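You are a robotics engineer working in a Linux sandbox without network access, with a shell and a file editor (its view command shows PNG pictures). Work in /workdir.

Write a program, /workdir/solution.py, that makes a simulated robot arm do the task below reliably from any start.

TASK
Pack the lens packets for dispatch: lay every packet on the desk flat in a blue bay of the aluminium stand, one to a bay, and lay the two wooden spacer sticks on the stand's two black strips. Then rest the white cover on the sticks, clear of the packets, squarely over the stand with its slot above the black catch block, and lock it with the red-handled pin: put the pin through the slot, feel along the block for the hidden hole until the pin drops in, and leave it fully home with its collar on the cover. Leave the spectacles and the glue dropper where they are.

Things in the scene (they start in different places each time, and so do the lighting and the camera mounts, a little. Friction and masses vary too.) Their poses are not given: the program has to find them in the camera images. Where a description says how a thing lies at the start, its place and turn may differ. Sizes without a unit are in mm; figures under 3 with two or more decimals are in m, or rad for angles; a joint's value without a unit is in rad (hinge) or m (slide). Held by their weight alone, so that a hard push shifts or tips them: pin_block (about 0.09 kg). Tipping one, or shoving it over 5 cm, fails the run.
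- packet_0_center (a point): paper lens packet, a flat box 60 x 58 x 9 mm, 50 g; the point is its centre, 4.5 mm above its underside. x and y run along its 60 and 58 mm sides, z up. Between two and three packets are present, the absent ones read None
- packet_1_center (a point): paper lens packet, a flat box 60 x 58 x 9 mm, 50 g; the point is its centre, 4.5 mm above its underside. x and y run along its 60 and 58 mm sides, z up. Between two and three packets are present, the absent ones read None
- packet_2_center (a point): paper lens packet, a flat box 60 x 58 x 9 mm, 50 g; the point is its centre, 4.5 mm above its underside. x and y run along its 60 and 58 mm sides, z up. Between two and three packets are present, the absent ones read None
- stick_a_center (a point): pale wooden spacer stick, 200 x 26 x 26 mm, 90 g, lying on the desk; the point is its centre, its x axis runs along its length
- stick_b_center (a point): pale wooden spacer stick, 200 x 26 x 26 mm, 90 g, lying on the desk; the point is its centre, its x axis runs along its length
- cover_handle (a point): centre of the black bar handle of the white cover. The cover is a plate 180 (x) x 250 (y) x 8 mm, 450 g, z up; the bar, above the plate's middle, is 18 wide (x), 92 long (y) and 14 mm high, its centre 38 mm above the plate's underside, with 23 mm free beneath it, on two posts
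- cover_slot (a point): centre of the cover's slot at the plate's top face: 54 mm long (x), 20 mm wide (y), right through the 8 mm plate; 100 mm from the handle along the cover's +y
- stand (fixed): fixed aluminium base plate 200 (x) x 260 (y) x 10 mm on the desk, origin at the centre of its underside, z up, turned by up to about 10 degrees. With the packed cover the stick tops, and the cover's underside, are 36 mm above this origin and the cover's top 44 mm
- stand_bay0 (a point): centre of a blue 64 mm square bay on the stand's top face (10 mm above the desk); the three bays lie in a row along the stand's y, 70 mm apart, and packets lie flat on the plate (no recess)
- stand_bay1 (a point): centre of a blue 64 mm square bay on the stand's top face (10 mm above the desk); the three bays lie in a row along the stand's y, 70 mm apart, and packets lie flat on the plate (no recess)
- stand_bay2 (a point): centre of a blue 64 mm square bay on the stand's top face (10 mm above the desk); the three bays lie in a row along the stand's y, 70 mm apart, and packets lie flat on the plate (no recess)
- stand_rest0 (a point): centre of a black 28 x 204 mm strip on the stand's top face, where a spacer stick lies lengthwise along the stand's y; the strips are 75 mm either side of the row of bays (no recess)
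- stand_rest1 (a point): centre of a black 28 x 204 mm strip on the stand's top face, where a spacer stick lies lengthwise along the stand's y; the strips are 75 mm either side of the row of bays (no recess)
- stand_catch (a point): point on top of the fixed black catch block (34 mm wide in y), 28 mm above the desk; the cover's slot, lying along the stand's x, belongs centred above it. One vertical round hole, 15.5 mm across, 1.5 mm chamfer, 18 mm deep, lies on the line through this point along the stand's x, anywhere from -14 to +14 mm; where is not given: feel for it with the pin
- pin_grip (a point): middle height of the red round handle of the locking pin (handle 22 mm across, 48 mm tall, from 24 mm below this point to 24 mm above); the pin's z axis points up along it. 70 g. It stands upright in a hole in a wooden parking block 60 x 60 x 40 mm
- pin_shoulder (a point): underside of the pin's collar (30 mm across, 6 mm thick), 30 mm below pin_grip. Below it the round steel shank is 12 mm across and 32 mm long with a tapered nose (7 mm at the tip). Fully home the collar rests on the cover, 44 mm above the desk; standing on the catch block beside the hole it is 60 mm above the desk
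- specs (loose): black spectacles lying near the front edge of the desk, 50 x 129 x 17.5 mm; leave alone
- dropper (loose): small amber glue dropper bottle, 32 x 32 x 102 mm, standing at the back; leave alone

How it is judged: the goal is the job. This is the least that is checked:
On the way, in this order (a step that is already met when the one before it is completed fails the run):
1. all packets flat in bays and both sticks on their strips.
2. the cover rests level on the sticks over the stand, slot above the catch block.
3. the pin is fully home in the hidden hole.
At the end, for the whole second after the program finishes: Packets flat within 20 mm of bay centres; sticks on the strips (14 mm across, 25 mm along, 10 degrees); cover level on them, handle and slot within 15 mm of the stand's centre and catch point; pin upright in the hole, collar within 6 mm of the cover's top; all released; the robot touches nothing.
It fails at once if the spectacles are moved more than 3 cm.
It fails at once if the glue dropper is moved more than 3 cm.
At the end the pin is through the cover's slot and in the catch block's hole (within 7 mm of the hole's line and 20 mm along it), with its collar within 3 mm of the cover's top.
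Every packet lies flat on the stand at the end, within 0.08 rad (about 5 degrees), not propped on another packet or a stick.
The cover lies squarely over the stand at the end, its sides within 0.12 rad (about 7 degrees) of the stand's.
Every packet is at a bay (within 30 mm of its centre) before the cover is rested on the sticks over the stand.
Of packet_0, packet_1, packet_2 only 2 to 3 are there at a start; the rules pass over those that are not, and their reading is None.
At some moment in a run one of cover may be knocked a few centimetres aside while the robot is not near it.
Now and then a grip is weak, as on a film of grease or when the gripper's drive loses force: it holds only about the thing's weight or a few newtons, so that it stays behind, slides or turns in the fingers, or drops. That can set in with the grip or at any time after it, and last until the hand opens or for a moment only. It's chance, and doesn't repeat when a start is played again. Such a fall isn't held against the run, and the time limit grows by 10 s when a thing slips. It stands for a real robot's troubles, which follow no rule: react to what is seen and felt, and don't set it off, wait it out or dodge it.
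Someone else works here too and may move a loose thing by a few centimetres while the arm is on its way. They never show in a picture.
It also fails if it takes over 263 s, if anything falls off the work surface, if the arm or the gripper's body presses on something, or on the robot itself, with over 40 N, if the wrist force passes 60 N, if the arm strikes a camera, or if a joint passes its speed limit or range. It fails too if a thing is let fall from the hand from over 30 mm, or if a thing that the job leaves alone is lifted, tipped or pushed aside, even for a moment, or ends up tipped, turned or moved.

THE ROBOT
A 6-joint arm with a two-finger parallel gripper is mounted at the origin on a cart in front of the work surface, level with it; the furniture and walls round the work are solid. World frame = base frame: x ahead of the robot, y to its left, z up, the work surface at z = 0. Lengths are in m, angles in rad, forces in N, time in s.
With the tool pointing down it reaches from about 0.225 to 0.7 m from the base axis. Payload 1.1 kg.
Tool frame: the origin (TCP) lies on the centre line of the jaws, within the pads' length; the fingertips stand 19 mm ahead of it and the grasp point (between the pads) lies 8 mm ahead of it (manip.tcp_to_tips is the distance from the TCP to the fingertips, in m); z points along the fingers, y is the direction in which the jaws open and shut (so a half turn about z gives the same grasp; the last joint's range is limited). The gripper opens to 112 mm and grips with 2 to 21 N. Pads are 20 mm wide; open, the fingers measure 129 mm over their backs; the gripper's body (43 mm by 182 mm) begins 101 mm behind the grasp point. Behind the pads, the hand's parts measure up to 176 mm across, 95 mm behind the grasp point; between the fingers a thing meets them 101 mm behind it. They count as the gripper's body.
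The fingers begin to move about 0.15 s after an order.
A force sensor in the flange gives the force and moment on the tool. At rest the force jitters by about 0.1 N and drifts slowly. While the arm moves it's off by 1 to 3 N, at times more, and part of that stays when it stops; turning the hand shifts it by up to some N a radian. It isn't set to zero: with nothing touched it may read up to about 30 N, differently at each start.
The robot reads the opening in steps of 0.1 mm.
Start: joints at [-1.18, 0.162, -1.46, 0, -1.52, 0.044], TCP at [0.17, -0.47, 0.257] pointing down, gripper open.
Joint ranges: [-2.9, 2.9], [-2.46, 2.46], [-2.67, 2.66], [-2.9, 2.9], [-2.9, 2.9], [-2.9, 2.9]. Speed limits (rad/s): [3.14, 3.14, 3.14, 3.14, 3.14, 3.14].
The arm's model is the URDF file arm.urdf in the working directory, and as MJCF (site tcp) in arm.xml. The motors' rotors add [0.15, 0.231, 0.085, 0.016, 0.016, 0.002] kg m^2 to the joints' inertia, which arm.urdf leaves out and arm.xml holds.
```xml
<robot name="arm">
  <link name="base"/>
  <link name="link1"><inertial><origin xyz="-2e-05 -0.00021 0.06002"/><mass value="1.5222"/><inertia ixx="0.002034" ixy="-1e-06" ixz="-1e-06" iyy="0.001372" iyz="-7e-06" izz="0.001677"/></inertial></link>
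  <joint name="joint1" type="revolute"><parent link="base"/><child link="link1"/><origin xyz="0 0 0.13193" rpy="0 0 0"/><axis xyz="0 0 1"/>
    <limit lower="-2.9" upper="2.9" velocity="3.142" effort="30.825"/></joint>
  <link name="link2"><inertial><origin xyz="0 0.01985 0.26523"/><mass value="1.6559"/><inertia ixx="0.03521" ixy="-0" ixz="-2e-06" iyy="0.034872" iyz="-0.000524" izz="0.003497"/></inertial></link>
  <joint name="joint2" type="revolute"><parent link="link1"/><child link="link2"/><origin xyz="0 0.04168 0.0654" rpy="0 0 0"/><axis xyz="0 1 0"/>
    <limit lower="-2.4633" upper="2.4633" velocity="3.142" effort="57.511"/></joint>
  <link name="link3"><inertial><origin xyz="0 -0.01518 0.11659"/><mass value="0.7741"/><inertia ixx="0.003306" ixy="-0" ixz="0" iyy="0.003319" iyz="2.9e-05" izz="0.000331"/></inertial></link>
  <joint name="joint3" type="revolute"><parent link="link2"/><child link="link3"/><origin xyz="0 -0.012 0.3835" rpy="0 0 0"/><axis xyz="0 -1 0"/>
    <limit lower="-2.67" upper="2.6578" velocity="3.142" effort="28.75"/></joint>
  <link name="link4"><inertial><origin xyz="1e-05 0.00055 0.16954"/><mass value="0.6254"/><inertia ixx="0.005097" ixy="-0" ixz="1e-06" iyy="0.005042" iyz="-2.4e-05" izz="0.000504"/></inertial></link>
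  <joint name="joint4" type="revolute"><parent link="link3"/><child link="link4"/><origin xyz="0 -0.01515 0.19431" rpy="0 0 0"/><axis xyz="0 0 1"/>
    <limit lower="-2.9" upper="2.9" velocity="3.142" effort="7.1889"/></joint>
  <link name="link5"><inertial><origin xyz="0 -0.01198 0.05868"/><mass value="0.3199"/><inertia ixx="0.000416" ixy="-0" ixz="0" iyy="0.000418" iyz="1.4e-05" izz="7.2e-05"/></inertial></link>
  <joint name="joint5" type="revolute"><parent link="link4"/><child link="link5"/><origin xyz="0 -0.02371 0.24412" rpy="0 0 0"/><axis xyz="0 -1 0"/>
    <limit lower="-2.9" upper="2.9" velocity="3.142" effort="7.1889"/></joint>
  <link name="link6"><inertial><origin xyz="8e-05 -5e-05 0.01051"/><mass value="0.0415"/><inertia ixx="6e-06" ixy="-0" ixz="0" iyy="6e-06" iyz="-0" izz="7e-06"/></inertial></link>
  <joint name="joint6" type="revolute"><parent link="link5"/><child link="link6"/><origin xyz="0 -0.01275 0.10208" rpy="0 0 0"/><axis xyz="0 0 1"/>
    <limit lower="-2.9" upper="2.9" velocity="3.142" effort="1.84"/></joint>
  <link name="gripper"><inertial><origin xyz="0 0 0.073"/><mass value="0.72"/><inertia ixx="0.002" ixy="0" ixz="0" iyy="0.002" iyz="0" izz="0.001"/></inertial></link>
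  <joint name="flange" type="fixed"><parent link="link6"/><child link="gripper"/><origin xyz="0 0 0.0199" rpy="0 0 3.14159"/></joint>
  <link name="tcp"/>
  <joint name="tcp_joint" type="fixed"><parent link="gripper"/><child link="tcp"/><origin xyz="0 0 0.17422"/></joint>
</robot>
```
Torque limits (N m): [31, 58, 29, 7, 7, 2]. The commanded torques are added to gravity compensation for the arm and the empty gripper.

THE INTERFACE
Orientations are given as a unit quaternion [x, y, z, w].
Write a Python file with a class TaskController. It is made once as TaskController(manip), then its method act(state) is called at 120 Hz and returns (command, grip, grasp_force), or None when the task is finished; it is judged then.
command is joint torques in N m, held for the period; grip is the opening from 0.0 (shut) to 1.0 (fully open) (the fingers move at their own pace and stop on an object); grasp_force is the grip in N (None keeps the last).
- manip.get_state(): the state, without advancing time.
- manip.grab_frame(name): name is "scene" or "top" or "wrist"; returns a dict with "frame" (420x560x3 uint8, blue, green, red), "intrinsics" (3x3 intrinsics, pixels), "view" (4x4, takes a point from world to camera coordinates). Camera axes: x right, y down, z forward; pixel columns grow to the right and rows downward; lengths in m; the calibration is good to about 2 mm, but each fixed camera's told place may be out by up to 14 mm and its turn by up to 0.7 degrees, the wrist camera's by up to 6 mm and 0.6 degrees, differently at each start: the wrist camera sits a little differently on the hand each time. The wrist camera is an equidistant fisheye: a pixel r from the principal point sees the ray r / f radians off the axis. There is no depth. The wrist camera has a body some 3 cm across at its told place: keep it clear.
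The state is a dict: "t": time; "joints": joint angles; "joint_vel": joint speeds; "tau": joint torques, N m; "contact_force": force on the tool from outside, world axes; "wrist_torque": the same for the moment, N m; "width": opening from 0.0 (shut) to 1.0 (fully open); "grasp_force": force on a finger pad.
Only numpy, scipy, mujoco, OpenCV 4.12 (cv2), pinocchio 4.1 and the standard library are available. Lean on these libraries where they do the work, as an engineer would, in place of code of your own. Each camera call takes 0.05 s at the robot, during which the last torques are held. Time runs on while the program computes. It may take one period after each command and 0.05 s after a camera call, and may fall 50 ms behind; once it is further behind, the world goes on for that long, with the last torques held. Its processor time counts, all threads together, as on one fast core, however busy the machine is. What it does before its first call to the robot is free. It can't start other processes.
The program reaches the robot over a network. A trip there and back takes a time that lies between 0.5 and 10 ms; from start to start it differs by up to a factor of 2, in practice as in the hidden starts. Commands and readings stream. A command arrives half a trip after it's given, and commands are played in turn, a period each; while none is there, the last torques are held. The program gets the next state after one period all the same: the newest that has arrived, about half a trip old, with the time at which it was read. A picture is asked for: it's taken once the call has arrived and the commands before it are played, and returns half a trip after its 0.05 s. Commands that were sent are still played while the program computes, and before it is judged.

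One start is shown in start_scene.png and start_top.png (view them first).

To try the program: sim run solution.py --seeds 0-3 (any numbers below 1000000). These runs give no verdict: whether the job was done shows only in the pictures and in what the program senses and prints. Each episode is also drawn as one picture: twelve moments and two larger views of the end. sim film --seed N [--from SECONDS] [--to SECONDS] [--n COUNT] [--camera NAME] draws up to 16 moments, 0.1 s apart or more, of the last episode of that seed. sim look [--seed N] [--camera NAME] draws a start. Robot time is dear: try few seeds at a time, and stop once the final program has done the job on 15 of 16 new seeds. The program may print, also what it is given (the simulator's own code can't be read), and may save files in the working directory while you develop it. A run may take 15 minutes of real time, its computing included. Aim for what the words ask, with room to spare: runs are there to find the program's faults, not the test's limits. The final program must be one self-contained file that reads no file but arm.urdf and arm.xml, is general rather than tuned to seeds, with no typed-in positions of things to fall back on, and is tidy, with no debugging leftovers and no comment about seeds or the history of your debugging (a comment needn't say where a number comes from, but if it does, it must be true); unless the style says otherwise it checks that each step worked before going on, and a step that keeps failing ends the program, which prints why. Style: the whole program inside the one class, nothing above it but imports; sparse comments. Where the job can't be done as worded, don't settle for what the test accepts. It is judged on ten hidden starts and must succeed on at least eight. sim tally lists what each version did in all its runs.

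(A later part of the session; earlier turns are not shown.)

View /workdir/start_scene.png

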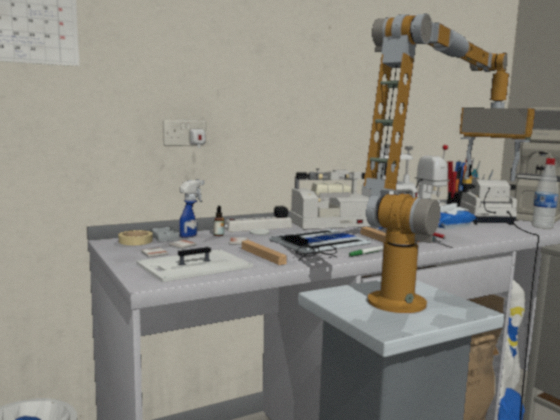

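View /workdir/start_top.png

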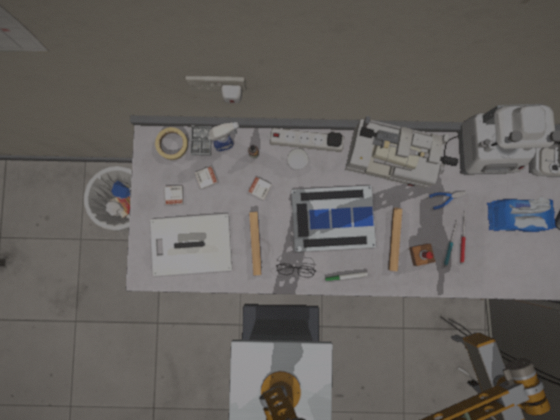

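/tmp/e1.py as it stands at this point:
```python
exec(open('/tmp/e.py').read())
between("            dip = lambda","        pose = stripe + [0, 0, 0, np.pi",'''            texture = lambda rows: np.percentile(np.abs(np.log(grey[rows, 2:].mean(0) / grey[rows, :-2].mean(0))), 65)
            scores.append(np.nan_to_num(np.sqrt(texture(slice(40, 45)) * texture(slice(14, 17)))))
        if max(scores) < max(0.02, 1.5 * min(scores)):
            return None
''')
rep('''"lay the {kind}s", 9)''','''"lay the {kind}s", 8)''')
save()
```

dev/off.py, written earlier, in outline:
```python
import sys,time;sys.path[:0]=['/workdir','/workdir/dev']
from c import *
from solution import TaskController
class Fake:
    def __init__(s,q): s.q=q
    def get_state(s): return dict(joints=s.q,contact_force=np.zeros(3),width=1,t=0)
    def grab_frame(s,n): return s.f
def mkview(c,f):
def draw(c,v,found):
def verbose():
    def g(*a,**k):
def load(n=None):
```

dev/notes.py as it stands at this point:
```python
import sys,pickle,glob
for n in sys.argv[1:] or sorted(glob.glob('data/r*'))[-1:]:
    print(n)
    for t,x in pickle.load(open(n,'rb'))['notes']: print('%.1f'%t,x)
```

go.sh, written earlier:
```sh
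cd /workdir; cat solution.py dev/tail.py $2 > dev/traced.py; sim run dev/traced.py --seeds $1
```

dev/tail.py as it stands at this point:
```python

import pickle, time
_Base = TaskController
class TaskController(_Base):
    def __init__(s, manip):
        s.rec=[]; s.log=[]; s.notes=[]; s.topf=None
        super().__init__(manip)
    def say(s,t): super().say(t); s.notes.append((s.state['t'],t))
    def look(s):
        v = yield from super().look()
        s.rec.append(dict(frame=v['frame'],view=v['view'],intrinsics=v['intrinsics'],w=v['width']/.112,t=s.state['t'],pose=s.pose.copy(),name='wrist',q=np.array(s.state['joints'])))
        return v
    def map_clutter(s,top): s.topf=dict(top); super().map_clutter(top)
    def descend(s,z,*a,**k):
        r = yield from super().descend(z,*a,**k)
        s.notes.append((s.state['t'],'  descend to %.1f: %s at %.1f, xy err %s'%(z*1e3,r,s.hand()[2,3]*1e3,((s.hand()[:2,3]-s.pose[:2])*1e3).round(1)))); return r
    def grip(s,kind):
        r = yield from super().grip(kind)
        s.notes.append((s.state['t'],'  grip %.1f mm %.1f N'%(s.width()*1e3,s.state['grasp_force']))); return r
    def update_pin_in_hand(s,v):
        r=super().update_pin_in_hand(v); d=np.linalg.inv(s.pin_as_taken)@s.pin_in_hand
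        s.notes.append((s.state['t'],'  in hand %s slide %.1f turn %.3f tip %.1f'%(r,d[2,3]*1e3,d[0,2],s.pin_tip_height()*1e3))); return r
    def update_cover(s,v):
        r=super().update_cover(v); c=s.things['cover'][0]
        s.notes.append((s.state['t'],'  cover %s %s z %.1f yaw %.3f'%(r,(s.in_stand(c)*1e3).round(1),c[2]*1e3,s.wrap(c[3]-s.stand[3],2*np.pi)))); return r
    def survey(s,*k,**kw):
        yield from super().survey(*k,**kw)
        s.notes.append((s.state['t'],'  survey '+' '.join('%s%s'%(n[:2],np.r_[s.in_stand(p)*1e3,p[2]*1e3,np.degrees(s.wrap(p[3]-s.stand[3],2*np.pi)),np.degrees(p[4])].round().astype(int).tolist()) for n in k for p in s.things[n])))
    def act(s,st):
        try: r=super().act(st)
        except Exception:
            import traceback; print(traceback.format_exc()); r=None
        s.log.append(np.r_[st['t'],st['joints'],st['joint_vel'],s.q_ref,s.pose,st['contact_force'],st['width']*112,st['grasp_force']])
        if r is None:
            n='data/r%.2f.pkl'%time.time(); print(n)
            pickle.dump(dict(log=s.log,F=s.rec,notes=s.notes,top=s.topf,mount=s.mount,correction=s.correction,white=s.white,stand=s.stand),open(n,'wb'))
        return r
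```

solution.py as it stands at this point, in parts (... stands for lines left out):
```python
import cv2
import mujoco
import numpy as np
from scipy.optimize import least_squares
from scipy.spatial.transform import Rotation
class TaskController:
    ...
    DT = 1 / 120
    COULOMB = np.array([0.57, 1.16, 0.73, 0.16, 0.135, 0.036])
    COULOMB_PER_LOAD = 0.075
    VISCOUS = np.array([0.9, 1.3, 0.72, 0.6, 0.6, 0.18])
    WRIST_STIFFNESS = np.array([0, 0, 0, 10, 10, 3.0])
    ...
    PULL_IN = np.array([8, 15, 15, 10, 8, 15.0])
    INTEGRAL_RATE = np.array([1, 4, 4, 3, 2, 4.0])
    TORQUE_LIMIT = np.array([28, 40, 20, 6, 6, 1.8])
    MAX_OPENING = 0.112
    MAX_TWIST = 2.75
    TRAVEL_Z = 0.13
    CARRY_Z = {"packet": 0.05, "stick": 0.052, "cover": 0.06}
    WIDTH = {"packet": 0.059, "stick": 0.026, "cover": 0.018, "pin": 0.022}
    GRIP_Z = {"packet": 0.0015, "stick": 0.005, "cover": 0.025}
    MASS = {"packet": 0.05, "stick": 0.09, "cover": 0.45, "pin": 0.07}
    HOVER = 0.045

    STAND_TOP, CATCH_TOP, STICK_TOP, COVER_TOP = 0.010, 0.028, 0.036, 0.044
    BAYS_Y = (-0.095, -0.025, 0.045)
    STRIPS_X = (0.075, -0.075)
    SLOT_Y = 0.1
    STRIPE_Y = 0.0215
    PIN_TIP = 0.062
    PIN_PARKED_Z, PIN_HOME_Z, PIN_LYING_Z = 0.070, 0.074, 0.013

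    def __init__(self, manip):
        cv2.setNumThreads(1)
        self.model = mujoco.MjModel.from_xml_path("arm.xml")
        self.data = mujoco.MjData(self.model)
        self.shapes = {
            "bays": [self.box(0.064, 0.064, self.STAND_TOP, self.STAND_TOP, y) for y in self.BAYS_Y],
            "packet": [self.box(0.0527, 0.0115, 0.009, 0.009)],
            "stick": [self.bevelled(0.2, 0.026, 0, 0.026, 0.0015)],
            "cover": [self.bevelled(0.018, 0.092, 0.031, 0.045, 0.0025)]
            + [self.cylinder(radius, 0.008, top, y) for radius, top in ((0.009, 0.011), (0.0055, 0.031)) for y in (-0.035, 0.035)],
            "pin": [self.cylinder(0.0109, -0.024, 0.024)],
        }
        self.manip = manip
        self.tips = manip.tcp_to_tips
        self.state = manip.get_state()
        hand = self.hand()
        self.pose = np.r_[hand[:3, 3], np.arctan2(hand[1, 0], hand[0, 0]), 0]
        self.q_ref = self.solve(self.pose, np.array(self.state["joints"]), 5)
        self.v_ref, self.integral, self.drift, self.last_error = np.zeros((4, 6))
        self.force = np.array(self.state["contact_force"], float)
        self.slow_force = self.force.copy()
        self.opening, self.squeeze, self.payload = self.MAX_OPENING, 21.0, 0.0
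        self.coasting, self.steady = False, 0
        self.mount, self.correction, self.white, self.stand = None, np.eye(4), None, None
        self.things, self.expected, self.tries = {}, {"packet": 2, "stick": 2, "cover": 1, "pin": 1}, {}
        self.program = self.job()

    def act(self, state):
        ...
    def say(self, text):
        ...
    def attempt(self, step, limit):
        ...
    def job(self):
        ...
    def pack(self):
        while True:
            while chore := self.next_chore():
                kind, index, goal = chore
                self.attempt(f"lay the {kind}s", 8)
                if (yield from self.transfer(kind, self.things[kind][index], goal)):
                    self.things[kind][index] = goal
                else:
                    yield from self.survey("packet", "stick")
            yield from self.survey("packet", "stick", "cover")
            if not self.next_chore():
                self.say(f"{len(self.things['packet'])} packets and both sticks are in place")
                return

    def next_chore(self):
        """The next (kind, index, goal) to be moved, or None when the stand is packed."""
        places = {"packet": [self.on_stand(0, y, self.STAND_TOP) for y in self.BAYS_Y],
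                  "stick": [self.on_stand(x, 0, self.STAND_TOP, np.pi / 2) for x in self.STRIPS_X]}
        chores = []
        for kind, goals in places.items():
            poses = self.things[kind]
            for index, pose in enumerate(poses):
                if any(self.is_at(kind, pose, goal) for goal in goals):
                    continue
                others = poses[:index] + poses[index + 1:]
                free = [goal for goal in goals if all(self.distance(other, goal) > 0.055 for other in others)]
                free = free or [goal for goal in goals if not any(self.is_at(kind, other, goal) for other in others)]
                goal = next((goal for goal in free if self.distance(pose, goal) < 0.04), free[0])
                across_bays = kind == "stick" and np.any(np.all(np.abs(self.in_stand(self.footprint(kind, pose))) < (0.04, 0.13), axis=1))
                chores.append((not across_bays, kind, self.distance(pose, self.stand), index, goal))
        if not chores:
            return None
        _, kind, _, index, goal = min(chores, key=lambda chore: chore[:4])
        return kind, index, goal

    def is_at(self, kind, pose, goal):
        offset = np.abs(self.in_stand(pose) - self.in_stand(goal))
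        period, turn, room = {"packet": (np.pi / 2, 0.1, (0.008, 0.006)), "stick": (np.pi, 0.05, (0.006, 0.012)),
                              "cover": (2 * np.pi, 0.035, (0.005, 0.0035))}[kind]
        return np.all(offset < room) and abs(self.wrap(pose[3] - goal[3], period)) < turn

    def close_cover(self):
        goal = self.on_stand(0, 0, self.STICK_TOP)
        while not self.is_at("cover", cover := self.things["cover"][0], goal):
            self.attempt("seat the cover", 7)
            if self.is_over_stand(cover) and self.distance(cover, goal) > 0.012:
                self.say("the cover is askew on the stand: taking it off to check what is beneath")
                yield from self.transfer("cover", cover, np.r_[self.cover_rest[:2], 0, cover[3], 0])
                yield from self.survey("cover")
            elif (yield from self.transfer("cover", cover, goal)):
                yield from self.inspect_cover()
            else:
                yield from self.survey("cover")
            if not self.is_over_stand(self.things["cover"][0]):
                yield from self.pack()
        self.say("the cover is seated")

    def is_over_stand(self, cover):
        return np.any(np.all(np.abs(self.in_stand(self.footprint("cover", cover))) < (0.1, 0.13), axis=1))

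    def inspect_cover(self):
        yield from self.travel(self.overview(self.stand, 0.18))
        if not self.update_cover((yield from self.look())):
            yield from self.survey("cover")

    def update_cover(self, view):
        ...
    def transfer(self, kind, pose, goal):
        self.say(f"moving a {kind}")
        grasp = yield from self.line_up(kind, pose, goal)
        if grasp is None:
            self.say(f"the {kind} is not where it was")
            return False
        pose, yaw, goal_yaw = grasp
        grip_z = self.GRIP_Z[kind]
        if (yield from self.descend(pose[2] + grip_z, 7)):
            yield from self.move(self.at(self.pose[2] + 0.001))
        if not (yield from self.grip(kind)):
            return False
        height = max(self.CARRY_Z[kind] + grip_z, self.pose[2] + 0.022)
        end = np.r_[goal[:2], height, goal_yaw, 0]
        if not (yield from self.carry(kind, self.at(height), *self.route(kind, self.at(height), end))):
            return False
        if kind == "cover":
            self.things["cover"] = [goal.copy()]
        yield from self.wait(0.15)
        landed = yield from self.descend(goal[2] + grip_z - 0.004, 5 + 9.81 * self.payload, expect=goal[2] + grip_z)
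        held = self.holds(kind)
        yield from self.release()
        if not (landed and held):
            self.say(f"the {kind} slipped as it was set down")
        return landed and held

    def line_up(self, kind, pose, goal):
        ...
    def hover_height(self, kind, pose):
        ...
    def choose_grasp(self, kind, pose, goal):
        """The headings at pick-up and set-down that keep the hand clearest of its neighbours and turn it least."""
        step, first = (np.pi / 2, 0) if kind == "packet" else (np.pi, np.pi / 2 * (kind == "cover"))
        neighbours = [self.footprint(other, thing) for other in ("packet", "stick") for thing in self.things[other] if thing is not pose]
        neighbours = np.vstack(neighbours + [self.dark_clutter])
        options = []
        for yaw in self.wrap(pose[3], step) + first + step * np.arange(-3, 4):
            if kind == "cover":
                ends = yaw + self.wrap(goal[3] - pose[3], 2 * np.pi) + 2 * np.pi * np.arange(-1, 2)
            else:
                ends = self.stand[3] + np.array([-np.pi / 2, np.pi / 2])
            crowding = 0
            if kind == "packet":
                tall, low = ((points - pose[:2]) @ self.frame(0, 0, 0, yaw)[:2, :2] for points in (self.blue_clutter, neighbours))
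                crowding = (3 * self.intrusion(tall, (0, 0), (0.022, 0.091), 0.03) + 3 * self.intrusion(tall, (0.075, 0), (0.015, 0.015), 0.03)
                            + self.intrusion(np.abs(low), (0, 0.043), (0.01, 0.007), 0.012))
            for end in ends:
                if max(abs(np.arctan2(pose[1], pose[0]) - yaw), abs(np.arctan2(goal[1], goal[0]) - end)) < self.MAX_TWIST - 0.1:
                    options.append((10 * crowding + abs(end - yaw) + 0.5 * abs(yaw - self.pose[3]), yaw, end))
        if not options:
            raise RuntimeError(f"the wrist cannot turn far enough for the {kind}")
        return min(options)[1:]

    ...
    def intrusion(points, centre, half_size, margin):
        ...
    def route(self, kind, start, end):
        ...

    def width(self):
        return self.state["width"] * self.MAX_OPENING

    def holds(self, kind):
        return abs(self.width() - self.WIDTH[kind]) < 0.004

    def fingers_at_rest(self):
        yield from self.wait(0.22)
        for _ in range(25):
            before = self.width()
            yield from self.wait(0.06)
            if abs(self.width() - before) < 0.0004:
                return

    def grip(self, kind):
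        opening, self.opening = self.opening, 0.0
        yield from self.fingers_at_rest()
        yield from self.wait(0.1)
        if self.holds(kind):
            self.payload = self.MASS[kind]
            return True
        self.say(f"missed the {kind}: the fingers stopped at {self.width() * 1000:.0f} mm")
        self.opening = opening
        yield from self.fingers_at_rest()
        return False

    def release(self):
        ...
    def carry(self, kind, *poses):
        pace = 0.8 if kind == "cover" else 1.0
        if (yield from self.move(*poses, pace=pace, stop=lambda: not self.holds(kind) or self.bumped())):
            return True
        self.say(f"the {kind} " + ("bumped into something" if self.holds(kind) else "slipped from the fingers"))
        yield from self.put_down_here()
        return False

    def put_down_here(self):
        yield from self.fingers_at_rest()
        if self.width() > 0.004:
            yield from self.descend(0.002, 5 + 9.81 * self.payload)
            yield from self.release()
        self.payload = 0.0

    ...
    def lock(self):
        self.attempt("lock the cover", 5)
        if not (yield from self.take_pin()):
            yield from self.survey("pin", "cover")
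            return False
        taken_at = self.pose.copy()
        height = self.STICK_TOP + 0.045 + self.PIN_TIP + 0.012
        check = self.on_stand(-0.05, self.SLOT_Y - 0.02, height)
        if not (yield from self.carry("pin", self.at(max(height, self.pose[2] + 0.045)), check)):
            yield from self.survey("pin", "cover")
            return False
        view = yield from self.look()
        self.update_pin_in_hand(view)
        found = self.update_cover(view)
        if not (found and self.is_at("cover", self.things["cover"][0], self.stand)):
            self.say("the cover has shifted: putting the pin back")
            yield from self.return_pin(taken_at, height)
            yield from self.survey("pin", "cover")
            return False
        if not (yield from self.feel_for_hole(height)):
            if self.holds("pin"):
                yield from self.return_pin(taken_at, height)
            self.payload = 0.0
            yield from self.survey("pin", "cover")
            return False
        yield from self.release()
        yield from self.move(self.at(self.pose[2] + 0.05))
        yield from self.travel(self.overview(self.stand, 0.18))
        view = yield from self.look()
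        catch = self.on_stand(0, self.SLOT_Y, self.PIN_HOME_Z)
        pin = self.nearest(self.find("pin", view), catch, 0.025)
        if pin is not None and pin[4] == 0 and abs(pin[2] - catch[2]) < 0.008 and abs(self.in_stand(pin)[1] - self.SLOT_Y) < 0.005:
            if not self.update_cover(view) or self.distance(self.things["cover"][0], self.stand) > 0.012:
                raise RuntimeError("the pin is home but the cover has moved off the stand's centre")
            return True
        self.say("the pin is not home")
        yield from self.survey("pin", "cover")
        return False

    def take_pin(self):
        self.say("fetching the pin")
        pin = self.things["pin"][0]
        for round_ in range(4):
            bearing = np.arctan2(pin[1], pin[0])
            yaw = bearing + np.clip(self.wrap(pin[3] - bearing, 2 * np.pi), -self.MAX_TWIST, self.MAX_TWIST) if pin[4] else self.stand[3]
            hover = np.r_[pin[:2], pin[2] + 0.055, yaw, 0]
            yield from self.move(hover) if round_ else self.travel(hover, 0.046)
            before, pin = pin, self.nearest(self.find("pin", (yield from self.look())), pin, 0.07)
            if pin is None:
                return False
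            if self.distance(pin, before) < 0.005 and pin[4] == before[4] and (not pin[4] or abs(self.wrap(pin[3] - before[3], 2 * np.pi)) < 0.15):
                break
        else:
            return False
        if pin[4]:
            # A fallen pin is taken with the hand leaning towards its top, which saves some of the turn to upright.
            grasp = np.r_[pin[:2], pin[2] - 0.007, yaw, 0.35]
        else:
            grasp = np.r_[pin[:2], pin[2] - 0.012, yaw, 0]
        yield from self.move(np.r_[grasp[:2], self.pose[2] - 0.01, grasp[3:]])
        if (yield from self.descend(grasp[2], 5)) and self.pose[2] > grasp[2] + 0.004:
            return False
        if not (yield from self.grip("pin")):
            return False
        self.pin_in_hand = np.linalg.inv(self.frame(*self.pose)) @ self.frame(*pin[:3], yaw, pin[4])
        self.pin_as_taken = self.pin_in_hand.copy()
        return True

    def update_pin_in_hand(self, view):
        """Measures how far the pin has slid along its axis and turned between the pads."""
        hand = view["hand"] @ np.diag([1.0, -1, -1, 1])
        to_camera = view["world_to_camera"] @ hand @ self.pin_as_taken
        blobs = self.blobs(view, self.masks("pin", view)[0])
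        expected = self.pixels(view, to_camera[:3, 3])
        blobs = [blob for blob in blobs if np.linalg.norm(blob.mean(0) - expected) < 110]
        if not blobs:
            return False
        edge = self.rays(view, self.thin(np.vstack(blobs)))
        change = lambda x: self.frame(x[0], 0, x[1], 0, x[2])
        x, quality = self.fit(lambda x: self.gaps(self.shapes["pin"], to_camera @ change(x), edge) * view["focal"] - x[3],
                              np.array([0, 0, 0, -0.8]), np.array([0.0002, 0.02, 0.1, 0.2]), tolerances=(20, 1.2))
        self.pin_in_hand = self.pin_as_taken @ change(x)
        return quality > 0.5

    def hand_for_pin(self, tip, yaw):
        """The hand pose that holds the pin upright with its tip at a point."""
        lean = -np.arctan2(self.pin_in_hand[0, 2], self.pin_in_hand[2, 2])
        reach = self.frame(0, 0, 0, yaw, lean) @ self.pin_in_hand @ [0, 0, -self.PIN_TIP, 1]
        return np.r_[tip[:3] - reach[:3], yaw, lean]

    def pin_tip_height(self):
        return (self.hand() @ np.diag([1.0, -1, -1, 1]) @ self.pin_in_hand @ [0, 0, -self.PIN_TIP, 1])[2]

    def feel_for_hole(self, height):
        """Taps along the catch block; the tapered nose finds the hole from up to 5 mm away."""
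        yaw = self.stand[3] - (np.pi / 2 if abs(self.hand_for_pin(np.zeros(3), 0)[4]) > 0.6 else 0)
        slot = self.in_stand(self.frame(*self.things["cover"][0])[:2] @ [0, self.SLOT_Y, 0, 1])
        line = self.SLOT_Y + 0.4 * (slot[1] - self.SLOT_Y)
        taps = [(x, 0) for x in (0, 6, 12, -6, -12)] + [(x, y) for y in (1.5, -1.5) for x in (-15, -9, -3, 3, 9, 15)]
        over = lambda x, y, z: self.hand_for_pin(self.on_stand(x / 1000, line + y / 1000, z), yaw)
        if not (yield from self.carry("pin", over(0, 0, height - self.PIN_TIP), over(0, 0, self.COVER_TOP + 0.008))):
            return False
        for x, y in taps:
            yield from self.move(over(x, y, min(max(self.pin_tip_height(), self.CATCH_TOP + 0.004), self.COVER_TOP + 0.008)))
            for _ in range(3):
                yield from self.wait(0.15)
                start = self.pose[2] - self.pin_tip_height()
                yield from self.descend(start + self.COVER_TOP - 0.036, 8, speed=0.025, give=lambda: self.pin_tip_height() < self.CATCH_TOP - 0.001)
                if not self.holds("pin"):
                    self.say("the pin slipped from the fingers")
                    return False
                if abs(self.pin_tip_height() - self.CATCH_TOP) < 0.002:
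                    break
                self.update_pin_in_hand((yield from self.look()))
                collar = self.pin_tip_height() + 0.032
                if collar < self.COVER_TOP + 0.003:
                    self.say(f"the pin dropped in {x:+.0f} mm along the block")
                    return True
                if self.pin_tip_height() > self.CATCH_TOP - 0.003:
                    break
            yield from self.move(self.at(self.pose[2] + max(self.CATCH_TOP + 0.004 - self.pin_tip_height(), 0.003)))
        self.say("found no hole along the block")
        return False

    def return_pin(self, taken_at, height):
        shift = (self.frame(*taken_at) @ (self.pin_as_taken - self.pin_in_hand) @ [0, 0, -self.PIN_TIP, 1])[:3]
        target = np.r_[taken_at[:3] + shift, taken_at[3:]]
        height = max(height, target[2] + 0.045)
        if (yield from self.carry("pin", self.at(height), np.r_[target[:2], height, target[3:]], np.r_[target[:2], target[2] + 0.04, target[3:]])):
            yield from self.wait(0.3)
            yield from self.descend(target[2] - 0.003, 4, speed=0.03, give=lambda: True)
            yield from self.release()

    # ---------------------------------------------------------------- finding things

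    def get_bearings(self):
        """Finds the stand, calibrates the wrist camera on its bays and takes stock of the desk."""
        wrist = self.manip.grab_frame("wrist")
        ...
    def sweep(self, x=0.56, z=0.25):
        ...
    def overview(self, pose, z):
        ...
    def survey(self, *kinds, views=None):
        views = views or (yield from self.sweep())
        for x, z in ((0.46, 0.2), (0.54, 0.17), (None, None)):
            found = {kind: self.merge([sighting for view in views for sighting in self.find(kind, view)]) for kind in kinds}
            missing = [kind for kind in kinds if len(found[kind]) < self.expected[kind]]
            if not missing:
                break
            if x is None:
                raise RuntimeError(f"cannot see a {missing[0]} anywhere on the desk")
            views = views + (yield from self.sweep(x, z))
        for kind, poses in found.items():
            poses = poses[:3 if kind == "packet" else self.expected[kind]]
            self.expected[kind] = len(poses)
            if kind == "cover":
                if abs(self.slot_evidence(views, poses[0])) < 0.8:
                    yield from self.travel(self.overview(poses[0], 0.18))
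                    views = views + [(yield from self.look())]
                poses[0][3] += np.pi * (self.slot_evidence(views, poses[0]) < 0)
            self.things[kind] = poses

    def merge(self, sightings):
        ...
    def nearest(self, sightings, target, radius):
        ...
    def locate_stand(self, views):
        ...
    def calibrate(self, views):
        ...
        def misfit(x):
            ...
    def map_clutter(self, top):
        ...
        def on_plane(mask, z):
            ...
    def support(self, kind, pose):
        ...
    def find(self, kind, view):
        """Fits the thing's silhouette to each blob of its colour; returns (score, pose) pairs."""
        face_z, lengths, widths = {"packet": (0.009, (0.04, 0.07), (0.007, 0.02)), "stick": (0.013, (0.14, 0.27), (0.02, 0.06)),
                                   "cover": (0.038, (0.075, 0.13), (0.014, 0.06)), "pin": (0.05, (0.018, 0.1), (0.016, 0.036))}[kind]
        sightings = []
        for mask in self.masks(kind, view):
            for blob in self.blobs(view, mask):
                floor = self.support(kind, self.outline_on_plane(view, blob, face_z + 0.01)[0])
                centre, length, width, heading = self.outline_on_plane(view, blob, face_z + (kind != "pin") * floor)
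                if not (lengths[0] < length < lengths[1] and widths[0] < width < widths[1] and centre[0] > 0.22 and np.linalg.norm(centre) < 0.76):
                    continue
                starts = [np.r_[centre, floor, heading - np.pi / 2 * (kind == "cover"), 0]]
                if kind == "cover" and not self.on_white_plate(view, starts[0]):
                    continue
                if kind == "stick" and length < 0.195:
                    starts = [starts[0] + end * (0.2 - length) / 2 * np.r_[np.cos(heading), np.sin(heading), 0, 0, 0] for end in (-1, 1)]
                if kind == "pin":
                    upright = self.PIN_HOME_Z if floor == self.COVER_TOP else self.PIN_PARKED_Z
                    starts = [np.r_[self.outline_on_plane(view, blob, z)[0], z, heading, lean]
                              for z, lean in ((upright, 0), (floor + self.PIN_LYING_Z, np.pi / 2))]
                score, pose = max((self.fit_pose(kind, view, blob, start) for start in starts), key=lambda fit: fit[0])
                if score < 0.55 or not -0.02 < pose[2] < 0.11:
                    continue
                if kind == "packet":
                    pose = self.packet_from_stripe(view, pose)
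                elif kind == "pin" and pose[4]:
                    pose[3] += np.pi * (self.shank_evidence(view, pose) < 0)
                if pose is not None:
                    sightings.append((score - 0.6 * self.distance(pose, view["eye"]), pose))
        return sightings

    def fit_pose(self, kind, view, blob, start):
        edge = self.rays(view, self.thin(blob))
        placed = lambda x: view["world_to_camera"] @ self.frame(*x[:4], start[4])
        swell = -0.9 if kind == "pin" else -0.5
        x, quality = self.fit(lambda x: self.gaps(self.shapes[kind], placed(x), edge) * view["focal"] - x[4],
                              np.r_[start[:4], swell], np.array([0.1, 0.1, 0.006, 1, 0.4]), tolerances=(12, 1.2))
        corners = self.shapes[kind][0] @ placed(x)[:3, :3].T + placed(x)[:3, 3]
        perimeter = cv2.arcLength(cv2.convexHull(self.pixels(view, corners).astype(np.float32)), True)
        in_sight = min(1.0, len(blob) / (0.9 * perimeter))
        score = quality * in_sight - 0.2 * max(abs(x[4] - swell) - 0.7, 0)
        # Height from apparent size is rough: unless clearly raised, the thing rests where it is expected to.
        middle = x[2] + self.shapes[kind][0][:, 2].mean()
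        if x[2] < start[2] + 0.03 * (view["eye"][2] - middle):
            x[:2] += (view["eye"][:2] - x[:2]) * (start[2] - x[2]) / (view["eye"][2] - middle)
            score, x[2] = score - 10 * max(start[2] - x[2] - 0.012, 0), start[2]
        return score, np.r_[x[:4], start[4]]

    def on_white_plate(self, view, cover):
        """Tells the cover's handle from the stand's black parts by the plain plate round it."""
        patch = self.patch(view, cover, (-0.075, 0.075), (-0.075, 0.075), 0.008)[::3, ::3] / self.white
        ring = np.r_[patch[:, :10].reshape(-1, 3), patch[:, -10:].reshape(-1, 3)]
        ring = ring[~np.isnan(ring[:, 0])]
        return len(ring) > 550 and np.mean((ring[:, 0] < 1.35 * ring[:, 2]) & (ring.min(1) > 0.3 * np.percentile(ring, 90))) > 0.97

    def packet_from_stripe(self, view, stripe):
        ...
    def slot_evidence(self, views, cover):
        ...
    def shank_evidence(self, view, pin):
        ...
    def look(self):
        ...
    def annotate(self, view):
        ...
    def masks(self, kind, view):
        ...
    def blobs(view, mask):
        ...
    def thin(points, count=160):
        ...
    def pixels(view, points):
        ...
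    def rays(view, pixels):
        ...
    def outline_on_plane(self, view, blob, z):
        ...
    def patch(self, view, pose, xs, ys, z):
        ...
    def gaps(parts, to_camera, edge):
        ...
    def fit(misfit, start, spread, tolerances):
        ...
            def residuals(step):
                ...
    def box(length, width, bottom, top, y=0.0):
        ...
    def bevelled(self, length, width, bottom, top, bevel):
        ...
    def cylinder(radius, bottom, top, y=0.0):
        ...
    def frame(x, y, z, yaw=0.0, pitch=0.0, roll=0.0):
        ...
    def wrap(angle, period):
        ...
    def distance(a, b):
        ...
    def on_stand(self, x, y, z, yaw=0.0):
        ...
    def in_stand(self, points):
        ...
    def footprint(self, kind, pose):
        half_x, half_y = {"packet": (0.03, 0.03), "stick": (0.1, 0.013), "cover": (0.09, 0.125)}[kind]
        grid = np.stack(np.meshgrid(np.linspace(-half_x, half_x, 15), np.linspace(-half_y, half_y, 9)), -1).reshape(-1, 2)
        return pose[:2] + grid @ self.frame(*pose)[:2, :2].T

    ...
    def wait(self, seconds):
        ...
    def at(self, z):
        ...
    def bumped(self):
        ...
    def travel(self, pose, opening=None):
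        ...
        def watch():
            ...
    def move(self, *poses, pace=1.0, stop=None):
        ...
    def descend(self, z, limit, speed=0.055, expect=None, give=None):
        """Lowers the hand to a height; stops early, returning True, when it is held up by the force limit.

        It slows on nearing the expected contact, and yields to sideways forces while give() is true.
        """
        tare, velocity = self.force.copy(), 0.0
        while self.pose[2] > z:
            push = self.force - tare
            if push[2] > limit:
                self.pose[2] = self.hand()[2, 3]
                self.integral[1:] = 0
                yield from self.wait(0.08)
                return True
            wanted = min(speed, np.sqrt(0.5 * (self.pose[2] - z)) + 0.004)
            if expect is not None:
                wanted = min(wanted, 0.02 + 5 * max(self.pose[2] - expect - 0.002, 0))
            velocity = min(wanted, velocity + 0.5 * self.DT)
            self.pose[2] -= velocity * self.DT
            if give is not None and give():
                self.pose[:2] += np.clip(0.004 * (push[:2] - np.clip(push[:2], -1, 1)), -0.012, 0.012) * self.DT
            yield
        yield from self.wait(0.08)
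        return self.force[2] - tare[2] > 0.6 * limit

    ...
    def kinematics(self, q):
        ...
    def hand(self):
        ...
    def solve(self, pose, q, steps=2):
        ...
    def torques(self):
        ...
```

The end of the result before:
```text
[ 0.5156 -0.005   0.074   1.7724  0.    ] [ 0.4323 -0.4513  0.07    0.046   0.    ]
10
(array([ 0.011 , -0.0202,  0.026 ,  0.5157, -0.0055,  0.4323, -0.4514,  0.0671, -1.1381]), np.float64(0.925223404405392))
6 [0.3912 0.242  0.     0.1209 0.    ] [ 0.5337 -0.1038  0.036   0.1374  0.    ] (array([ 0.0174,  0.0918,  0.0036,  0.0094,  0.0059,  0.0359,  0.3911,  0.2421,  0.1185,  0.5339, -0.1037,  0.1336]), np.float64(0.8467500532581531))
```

```bash
cd /workdir; cat > /tmp/e1.py <<'EOF'
exec(open('/tmp/e.py').read())
rep("0.031, 0.045, 0.0025)","0.031, 0.045, 0.0033)")
rep("((0.009, 0.011), (0.0055, 0.031)) for y in (-0.035, 0.035)","((0.0093, 0.011), (0.006, 0.031)) for y in (-0.036, 0.036)")
rep("self.cylinder(0.0109, -0.024, 0.024)","self.cylinder(0.0108, -0.0235, 0.0235)")
rep('''        self.program = self.job()
''','''        self.hidden, self.snags = [], np.zeros((0, 2))
        self.program = self.job()
''')
rep('''                if (yield from self.transfer(kind, self.things[kind][index], goal)):
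                    self.things[kind][index] = goal
                else:
                    yield from self.survey("packet", "stick")
''','''                if (yield from self.transfer(kind, self.things[kind][index], goal)) and not self.hidden:
                    self.things[kind][index] = goal
                else:
                    yield from self.survey("packet", "stick")
''')
rep("            poses = self.things[kind]\n","            poses = [] if kind in self.hidden else self.things[kind]\n")
between("    def close_cover","    def is_over_stand",'''    def close_cover(self):
        goal = self.on_stand(0, 0, self.STICK_TOP)
        mishap = False
        while mishap or not self.is_at("cover", self.things["cover"][0], goal):
            self.attempt("seat the cover", 7)
            cover = self.things["cover"][0]
            if self.is_over_stand(cover) and (mishap or self.distance(cover, goal) > 0.012):
                self.say("taking the cover off to check what is beneath")
                yield from self.transfer("cover", cover, np.r_[self.cover_rest[:2], 0, cover[3], 0])
            elif (yield from self.transfer("cover", cover, goal)):
                yield from self.travel(self.overview(self.stand, 0.18))
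                if self.update_cover((yield from self.look())):
                    continue
            yield from self.survey("cover")
            mishap = self.is_over_stand(self.things["cover"][0])
            if not mishap:
                yield from self.pack()
        self.say("the cover is seated")

''')
between("    def inspect_cover","    def update_cover","")
rep('''            yield from self.move(self.at(self.pose[2] + 0.001))
        if not''','''            if self.pose[2] > pose[2] + self.THICKNESS[kind] - 0.004:
                self.say(f"something is in the way of the fingers round the {kind}")
                self.snags = np.r_[self.snags, pose[:2] + np.outer((-0.5, 0.5), self.frame(*self.pose)[:2, 1]) * (self.opening + 0.008)]
                return False
            yield from self.move(self.at(self.pose[2] + 0.001))
        grip_z = self.pose[2] - pose[2]
        if not''')
rep('''    MASS = {''','''    THICKNESS = {"packet": 0.009, "stick": 0.026, "cover": 0.045}
    MASS = {''')
rep('''        landed = yield from self.descend(goal[2] + grip_z - 0.004, 5 + 9.81 * self.payload, expect=goal[2] + grip_z)
        held = self.holds(kind)
        yield from self.release()
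        if not (landed and held):
            self.say(f"the {kind} slipped as it was set down")
        return landed and held
''','''        rest_z = goal[2] + grip_z
        landed = yield from self.descend(max(rest_z - 0.012, goal[2] - 0.003), 5 + 9.81 * self.payload, expect=rest_z)
        as_planned = landed and self.holds(kind) and (self.pose[2] < rest_z + 0.006 or pose[2] != self.support(kind, pose))
        yield from self.release()
        if not as_planned:
            self.say(f"the {kind} did not come down as expected")
        return as_planned
''')
rep('''for other in ("packet", "stick") for thing in self.things[other] if thing is not pose]
        neighbours = np.vstack(neighbours + [self.dark_clutter])''','''for other in ("packet", "stick", "cover") for thing in self.things[other] if thing is not pose]
        neighbours = np.vstack(neighbours + [self.dark_clutter, self.snags])''')
rep("np.linspace(-half_x, half_x, 15), np.linspace(-half_y, half_y, 9)","np.linspace(-half_x, half_x, 15), np.linspace(-half_y, half_y, 15)")
rep('''        if self.holds(kind):
            self.payload = self.MASS[kind]
            return True
        self.say(f"missed the {kind}: the fingers stopped at {self.width() * 1000:.0f} mm")
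''','''        if self.holds(kind) and self.grip_is_firm():
            self.payload = self.MASS[kind]
            return True
        self.say(f"no firm grip on the {kind}: {self.state['grasp_force']:.0f} N at {self.width() * 1000:.0f} mm")
''')
rep('''    def fingers_at_rest''','''    def grip_is_firm(self):
        return self.state["grasp_force"] > 0.4 * self.squeeze

    def fingers_at_rest''')
between("        pace = 0.8 if","    def put_down_here",'''        """Moves with a load. If it slips, or the grip weakens while it is being lifted, it is put down there and then."""
        start = self.pose.copy()

        def trouble():
            lifting = self.distance(self.pose, start) < 0.0003 and self.pose[2] > start[2] and start[2] < poses[0][2] - 0.02
            return not self.holds(kind) or self.bumped() or (lifting and not self.grip_is_firm())

        if (yield from self.move(*poses, pace=0.8 if kind == "cover" else 1.0, stop=trouble)):
            return True
        self.say(f"the {kind} " + ("bumped into something" if self.holds(kind) and self.grip_is_firm() else "slipped"))
        if self.distance(self.pose, start) < 0.015:
            yield from self.move(np.r_[start[:2], self.pose[2], start[3:]])
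        yield from self.put_down_here()
        return False

''')
rep('''        if not (yield from self.carry("pin", self.at(max(height, self.pose[2] + 0.045)), check)):''',
'''        axis = (self.frame(*self.pose) @ self.pin_in_hand)[:3, 2]
        drawn = self.pose + 0.045 * np.r_[axis if axis[2] > 0.45 else (0, 0, 1), 0, 0]
        if not (yield from self.carry("pin", drawn, np.r_[drawn[:2], max(height, drawn[2]), drawn[3:]], check)):''')
between("    def take_pin","    def hand_for_pin",'''    def take_pin(self):
        self.say("fetching the pin")
        pin = self.things["pin"][0]
        yield from self.travel(self.beside(self.over_pin(pin)), 0.046)
        for _ in range(3):
            hover = self.over_pin(pin)
            views = []
            for pose in (self.beside(hover), hover):
                yield from self.move(pose)
                views.append((yield from self.look()))
            seen = self.locate_pin(views, pin)
            if seen is not None and self.distance(seen, hover) < 0.025:
                pin = seen
                break
            pin = seen if seen is not None else self.nearest(self.find("pin", views[1]), pin, 0.08)
            if pin is None:
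                return False
        else:
            return False
        # A fallen pin is taken with the hand leaning towards its top, which saves some of the turn to upright.
        grasp = np.r_[self.over_pin(pin)[:4], min(pin[4], 0.35)]
        grasp[:3] = pin[:3] - (0.007 if pin[4] else 0.012) * self.frame(*grasp)[:3, 2]
        yield from self.move(np.r_[grasp[:2], pin[2] + 0.045, grasp[3:]])
        if (yield from self.descend(grasp[2], 5)) and self.pose[2] > grasp[2] + 0.004:
            return False
        if not (yield from self.grip("pin")):
            return False
        self.pin_in_hand = self.pin_as_taken = np.linalg.inv(self.frame(*self.pose)) @ self.frame(*pin[:3], grasp[3], pin[4])
        self.first_reading = self.read_pin_in_hand((yield from self.look()))
        if self.first_reading is None or abs(self.first_reading[0]) > 0.012:
            self.say("the pin is not centred in the fingers")
            yield from self.release()
            return False
        return True

    def over_pin(self, pin):
        bearing = np.arctan2(pin[1], pin[0])
        along = bearing + np.clip(self.wrap(pin[3] - bearing, 2 * np.pi), -self.MAX_TWIST, self.MAX_TWIST)
        return np.r_[pin[:2], pin[2] + 0.055, along if pin[4] else self.stand[3], 0]

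    def beside(self, hover):
        back = self.frame(*hover)[:2, :2] @ (-0.06, 0.05)
        return np.r_[hover[:2] + back, max(hover[2], self.TRAVEL_Z), hover[3:]]

    def pin_edge(self, view, centre):
        expected = self.pixels(view, (view["world_to_camera"] @ np.r_[centre[:3], 1])[:3])
        blobs = [blob for blob in self.blobs(view, self.masks("pin", view)[0]) if np.linalg.norm(blob - expected, axis=1).min() < 45]
        return self.rays(view, self.thin(max(blobs, key=len))) if blobs else None

    def locate_pin(self, views, guess):
        """The pin's place and lean from two pictures; None if they disagree."""
        edges = [self.pin_edge(view, guess) for view in views]
        if any(edge is None for edge in edges):
            return None
        placed = lambda x: self.frame(*x[:3], guess[3], x[3], x[4])

        def misfit(x):
            return np.concatenate([self.gaps(self.shapes["pin"], view["world_to_camera"] @ placed(x), edge) * view["focal"] - self.PIN_SWELL
                                   for view, edge in zip(views, edges)])

        quality = 0
        for lean in (guess[4], 0.7, -0.7):
            if quality < 0.8:
                fit = self.fit(misfit, np.r_[guess[:3], lean, 0], np.array([0.05, 0.05, 0.05, 1, 1]), tolerances=(15, 1.2))
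                x, quality = fit if fit[1] > quality else (x, quality)
        if quality < 0.65:
            return None
        axis = placed(x)[:3, 2] * np.sign(placed(x)[2, 2])
        pin = np.r_[x[:3], np.arctan2(axis[1], axis[0]), np.arccos(axis[2])]
        if pin[4] < 0.15:
            pin[4] = 0
        elif pin[4] > 1.15 and sum(self.shank_evidence(view, pin) for view in views) < 0:
            pin[3:] = pin[3] + np.pi, np.pi - pin[4]
        return pin

    def read_pin_in_hand(self, view):
        """How far the pin appears to have slid along its axis and turned between the pads."""
        taken = view["hand"] @ np.diag([1.0, -1, -1, 1]) @ self.pin_as_taken
        edge = self.pin_edge(view, taken[:3, 3])
        if edge is None:
            return None
        placed = lambda x: view["world_to_camera"] @ taken @ self.frame(0, 0, 0, 0, x[1]) @ self.frame(0, 0, x[0])
        x, quality = self.fit(lambda x: self.gaps(self.shapes["pin"], placed(x), edge) * view["focal"] - self.PIN_SWELL,
                              np.zeros(2), np.array([0.02, 0.15]), tolerances=(20, 1.5))
        return x if quality > 0.4 else None

    def update_pin_in_hand(self, view):
        reading = self.read_pin_in_hand(view)
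        if reading is not None:
            slide, turn = reading - self.first_reading
            self.pin_in_hand = self.pin_as_taken @ self.frame(0, 0, 0, 0, turn) @ self.frame(0, 0, slide)
        return reading is not None

''')
rep("    PIN_TIP = 0.062\n","    PIN_TIP = 0.062\n    PIN_SWELL = -0.9\n")
rep("swell = -0.9 if","swell = self.PIN_SWELL if")
rep('''                if abs(self.pin_tip_height() - self.CATCH_TOP) < 0.002:
                    break
''','''                if abs(self.pin_tip_height() - self.CATCH_TOP) < 0.002 and self.grip_is_firm():
                    break
''')
between("        for x, z in ((0.46","    def merge",'''        for fallback in ((0.46, 0.2), (0.54, 0.17), None):
            found = {kind: self.merge([sighting for view in views for sighting in self.find(kind, view)]) for kind in kinds}
            self.hidden = [kind for kind in kinds if len(found[kind]) < self.expected[kind]]
            known = bool(self.things)
            if known or not self.hidden:
                for kind in set(kinds) - set(self.hidden):
                    self.things[kind] = found[kind][:3 if kind == "packet" else self.expected[kind]]
                    self.expected[kind] = len(self.things[kind])
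            # A packet may lie under a stick or the other way round; the upper one is then moved first.
            if not self.hidden or (known and self.hidden in (["packet"], ["stick"]) and self.next_chore()):
                break
            if fallback is None:
                raise RuntimeError(f"a {self.hidden[0]} is nowhere to be seen")
            views = views + (yield from self.sweep(*fallback))
        if "cover" in kinds:
            cover = self.things["cover"][0]
            if abs(self.slot_evidence(views, cover)) < 0.8:
                yield from self.travel(self.overview(cover, 0.18))
                views = views + [(yield from self.look())]
            cover[3] += np.pi * (self.slot_evidence(views, cover) < 0)

''')
rep('''for z, lean in ((upright, 0), (floor + self.PIN_LYING_Z, np.pi / 2))]''','''for z, lean in ((upright, 0), (floor + self.PIN_LYING_Z, np.pi / 2), (floor + 0.03, 0.8), (floor + 0.03, -0.8))]''')
rep('''                elif kind == "pin" and pose[4]:
                    pose[3] += np.pi * (self.shank_evidence(view, pose) < 0)
''','''                elif kind == "pin" and (pose[4] < 0 or (pose[4] > 1 and self.shank_evidence(view, pose) < 0)):
                    pose[3:] = pose[3] + np.pi, abs(pose[4])
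''')
rep('''        score = quality * in_sight - 0.2 * max(abs(x[4] - swell) - 0.7, 0)''','''        score = quality * in_sight - 0.2 * max(abs(x[4] - swell) - 0.7, 0) - 0.12 * (0 < abs(start[4]) < 1)''')
rep("(ring.min(1) > 0.3 * np.percentile(ring, 90))) > 0.97","(ring.max(1) > 0.3 * np.percentile(ring, 90))) > 0.93")
rep('''                self.pose[2] = self.hand()[2, 3]
                self.integral[1:] = 0
                yield from self.wait(0.08)
''','''                self.integral[1:] = 0
                yield from self.move(self.at(self.hand()[2, 3]))
''')
rep('''            yield from self.travel(self.overview(poses[0], 0.18))''','') if False else None
save()
EOF
python /tmp/e1.py; cat >> dev/tail.py <<'EOF'
    def locate_pin(s,v,g):
        r=super().locate_pin(v,g); s.notes.append((s.state['t'],'  locate_pin %s from %s'%(None if r is None else r.round(4),g.round(4)))); return r
    def read_pin_in_hand(s,v):
        r=super().read_pin_in_hand(v); s.notes.append((s.state['t'],'  reading %s'%(None if r is None else r.round(4)))); return r
EOF
cat > /tmp/v.py <<'EOF'
import sys;sys.path.insert(0,'dev')
from off import *
c,V,D=load();c.things['cover']=[c.stand]
for v in V:
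    r=c.find('pin',v)
    if r: print(v['t'],r)
p=c.merge(c.find('pin',V[-4]))[0];print(c.locate_pin([V[0],V[-4]],p))
EOF
python /tmp/v.py; sh dev/go.sh 2-4 | grep -v '^    \['; python dev/notes.py $(ls data/r* | tail -3) | grep -v 'descend to \(1.5\|5.0\|7.0\)\|grip .* 21.0'
```

```text
1.8583 [(np.float64(0.7381086678998041), array([ 0.4321, -0.4515,  0.07  ,  0.8082,  0.    ]))]
3.075 [(np.float64(0.3245878828217305), array([ 0.4006, -0.5034,  0.013 ,  4.1551,  1.5708]))]
39.8083 [(np.float64(0.2835504533299612), array([ 0.4012, -0.5026,  0.013 ,  4.1444,  1.5708]))]
41.025 [(np.float64(0.7393866431505045), array([ 0.4321, -0.4515,  0.07  ,  0.5912,  0.    ]))]
60.625 [(np.float64(0.7129691703684302), array([ 0.4323, -0.4515,  0.07  ,  0.1723,  0.    ]))]
68.0833 [(np.float64(0.7364237059686185), array([ 0.4322, -0.4515,  0.07  ,  0.5654,  0.    ]))]
69.3 [(np.float64(0.31430104316393587), array([ 0.4009, -0.5027,  0.013 ,  4.1413,  1.5708]))]
86.4917 [(np.float64(0.8839560954039979), array([ 0.4322, -0.4513,  0.07  ,  0.0466,  0.    ]))]
99.5417 [(np.float64(0.8618067889564831), array([ 0.5156, -0.005 ,  0.074 ,  1.773 ,  0.    ]))]
[ 0.4325 -0.4513  0.0706  0.1161  0.    ]
seed 2: ran (87.93 s, 3.02 s of it while the program computed)
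  peaks (forces smoothed over 0.04 s; joint_speed as a share of its limit): {'wrist_N': 6.23, 'joint_speed': 0.66}; upsets: ['packet_0 was moved 19 mm at 14.5 s', 'cover knocked at 44.2 s']
  printed:
    data/r1799218684.79.pkl
seed 3: ran (101.51 s, 2.42 s of it while the program computed)
  peaks (forces smoothed over 0.04 s; joint_speed as a share of its limit): {'wrist_N': 6.88, 'joint_speed': 0.68}; upsets: ['packet_0 was moved 25 mm at 3.7 s', 'cover knocked at 38.3 s']
  printed:
    data/r1799218700.64.pkl
seed 4: ran (87.65 s, 1.79 s of it while the program computed)
  peaks (forces smoothed over 0.04 s; joint_speed as a share of its limit): {'wrist_N': 7.02, 'joint_speed': 0.67}
  printed:
    data/r1799218679.34.pkl
seed 2 drawn, picture: /workdir/pics/film_10_2.png
seed 3 drawn, picture: /workdir/pics/film_10_3.png
seed 4 drawn, picture: /workdir/pics/film_10_4.png
3 run
data/r1799218679.34.pkl
11.9   survey pa[55, 274, 0, 25, 0] pa[0, 527, 0, -13, 0] pa[74, 374, 0, -114, 0] st[-147, 295, 0, 15, 0] st[-45, -187, 0, 166, 0] co[-209, 478, 0, 9, 0] pi[4, -303, 70, 64, 0]
11.9 found 3 packets, both sticks, the cover and the pin
11.9 moving a packet
20.4 moving a packet
30.6 moving a packet
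39.9 moving a stick
48.0 moving a stick
62.1   survey pa[0, 45, 10, 0, 0] pa[0, -96, 10, 0, 0] pa[0, -25, 10, 180, 0] st[76, 1, 10, 90, 0] st[-75, -1, 10, 90, 0] co[-209, 478, 0, 9, 0]
62.1 3 packets and both sticks are in place
62.1 moving a cover
66.0   descend to 25.0: False at 25.3, xy err [0.2 0.2]
71.3   descend to 49.0: True at 61.4, xy err [-0.   0.1]
73.7   cover True [-0.   0.9] z 36.0 yaw 0.002
73.7 the cover is seated
73.7 fetching the pin
76.0   locate_pin [ 0.5223 -0.4688  0.0683  0.5806  0.    ] from [ 0.5224 -0.469   0.07    0.9903  0.    ]
77.6   descend to 56.3: False at 56.9, xy err [-0.2 -0.7]
78.3   reading [-0.0004  0.0191]
80.7   reading [0.0003 0.0146]
80.7   in hand True slide 0.6 turn -0.005 tip 105.7
80.7   cover True [0.1 1.4] z 36.0 yaw 0.001
83.7   descend to 56.6: True at 60.5, xy err [ 0.8 -0.4]
83.8   reading [-0.0002  0.0214]
83.8   in hand True slide 0.2 turn 0.002 tip 10.9
83.8 the pin dropped in +0 mm along the block
86.1   cover True [0.  0.9] z 36.0 yaw 0.003
86.1 done: packed, covered and locked
data/r1799218684.79.pkl
12.1   survey pa[60, 325, 0, -73, 0] pa[60, 437, 0, 134, 0] pa[1, 518, 0, 147, 0] st[-130, 301, 0, 176, 0] st[-63, -185, 0, -174, 0] co[-175, 510, 0, 9, 0] pi[-62, -264, 70, 49, 0]
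12.1 found 3 packets, both sticks, the cover and the pin
12.1 moving a packet
22.2 moving a packet
31.5 moving a packet
40.8 moving a stick
48.3 moving a stick
62.3   survey pa[0, 45, 10, 90, 0] pa[0, -96, 10, -90, 0] pa[0, -25, 10, 90, 0] st[76, 0, 10, 90, 0] st[-75, -1, 10, 90, 0] co[-133, 488, 0, 10, 0]
62.3 3 packets and both sticks are in place
62.3 moving a cover
66.5   descend to 25.0: False at 25.4, xy err [0. 0.]
71.5   descend to 49.0: True at 61.5, xy err [-0.1  0.2]
74.0   cover True [0.1 1.6] z 36.0 yaw 0.005
74.0 the cover is seated
74.0 fetching the pin
76.2   locate_pin [ 0.4619 -0.4417  0.0681  0.3083  0.    ] from [ 0.4618 -0.4415  0.07    0.7264  0.    ]
77.8   descend to 56.1: False at 56.5, xy err [-0.8 -1.4]
78.5   reading [0.0028 0.0479]
80.8   reading [0.0029 0.0452]
80.8   in hand True slide 0.1 turn -0.003 tip 105.2
80.8   cover True [0.5 2.2] z 36.0 yaw 0.005
83.9   descend to 57.1: True at 60.3, xy err [ 1.8 -0.7]
84.0   reading [0.0028 0.0459]
84.0   in hand True slide -0.0 turn -0.002 tip 10.5
84.0 the pin dropped in +0 mm along the block
86.3   cover True [0.3 1.4] z 36.0 yaw 0.008
86.3 done: packed, covered and locked
data/r1799218700.64.pkl
12.1   survey pa[101, 511, 0, 73, 0] pa[84, 380, 0, 13, 0] pa[134, 285, 0, -152, 0] st[-61, 286, 0, 5, 0] st[-18, -226, 0, 1, 0] co[-71, 466, 0, -3, 0] pi[-82, -308, 70, 40, 0]
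12.1 found 3 packets, both sticks, the cover and the pin
12.1 moving a packet
20.9 moving a packet
25.7 the packet slipped
26.4   descend to 2.0: False at 3.8, xy err [-0.2  0.2]
32.2   survey pa[101, 510, 0, 72, 0] pa[84, 380, 0, 13, 0] pa[0, -96, 10, -180, 0] st[-61, 286, 0, 5, 0] st[-19, -226, 0, 1, 0]
32.2 moving a packet
41.1 moving a packet
50.4 moving a stick
58.0 moving a stick
72.1   survey pa[1, -25, 10, 1, 0] pa[0, 45, 10, 90, 0] pa[1, -95, 10, 180, 0] st[76, 1, 10, 90, 0] st[-74, 0, 10, 90, 0] co[-116, 463, 0, -3, 0]
72.1 3 packets and both sticks are in place
72.1 moving a cover
76.0   descend to 25.0: False at 25.3, xy err [-0.3  1.4]
81.0   descend to 49.0: True at 61.4, xy err [-0.2  0.2]
83.4   cover True [0.1 0.2] z 36.0 yaw 0.012
83.4 the cover is seated
83.4 fetching the pin
85.8   locate_pin [ 0.4538 -0.4573  0.0682  1.1912  0.    ] from [ 0.4541 -0.4572  0.07    0.7147  0.    ]
87.4   descend to 56.2: False at 56.6, xy err [-0.2 -0.5]
88.1   reading [0.0039 0.0508]
90.5   reading [0.0039 0.0494]
90.5   in hand True slide 0.0 turn -0.001 tip 105.1
90.5   cover True [0.1 0.4] z 36.0 yaw 0.006
93.2   descend to 57.2: True at 76.5, xy err [ 0.1 -0.3]
94.5   descend to 57.8: True at 76.5, xy err [ 0.3 -0.2]
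95.8   descend to 57.7: True at 76.5, xy err [ 0.4 -0. ]
97.6   descend to 57.9: True at 60.5, xy err [-1.2 -0.6]
97.7   reading [0.0039 0.0532]
97.7   in hand True slide -0.0 turn 0.002 tip 10.5
97.7 the pin dropped in -6 mm along the block
99.9   cover True [0.1 0.1] z 36.0 yaw 0.007
99.9 done: packed, covered and locked
```

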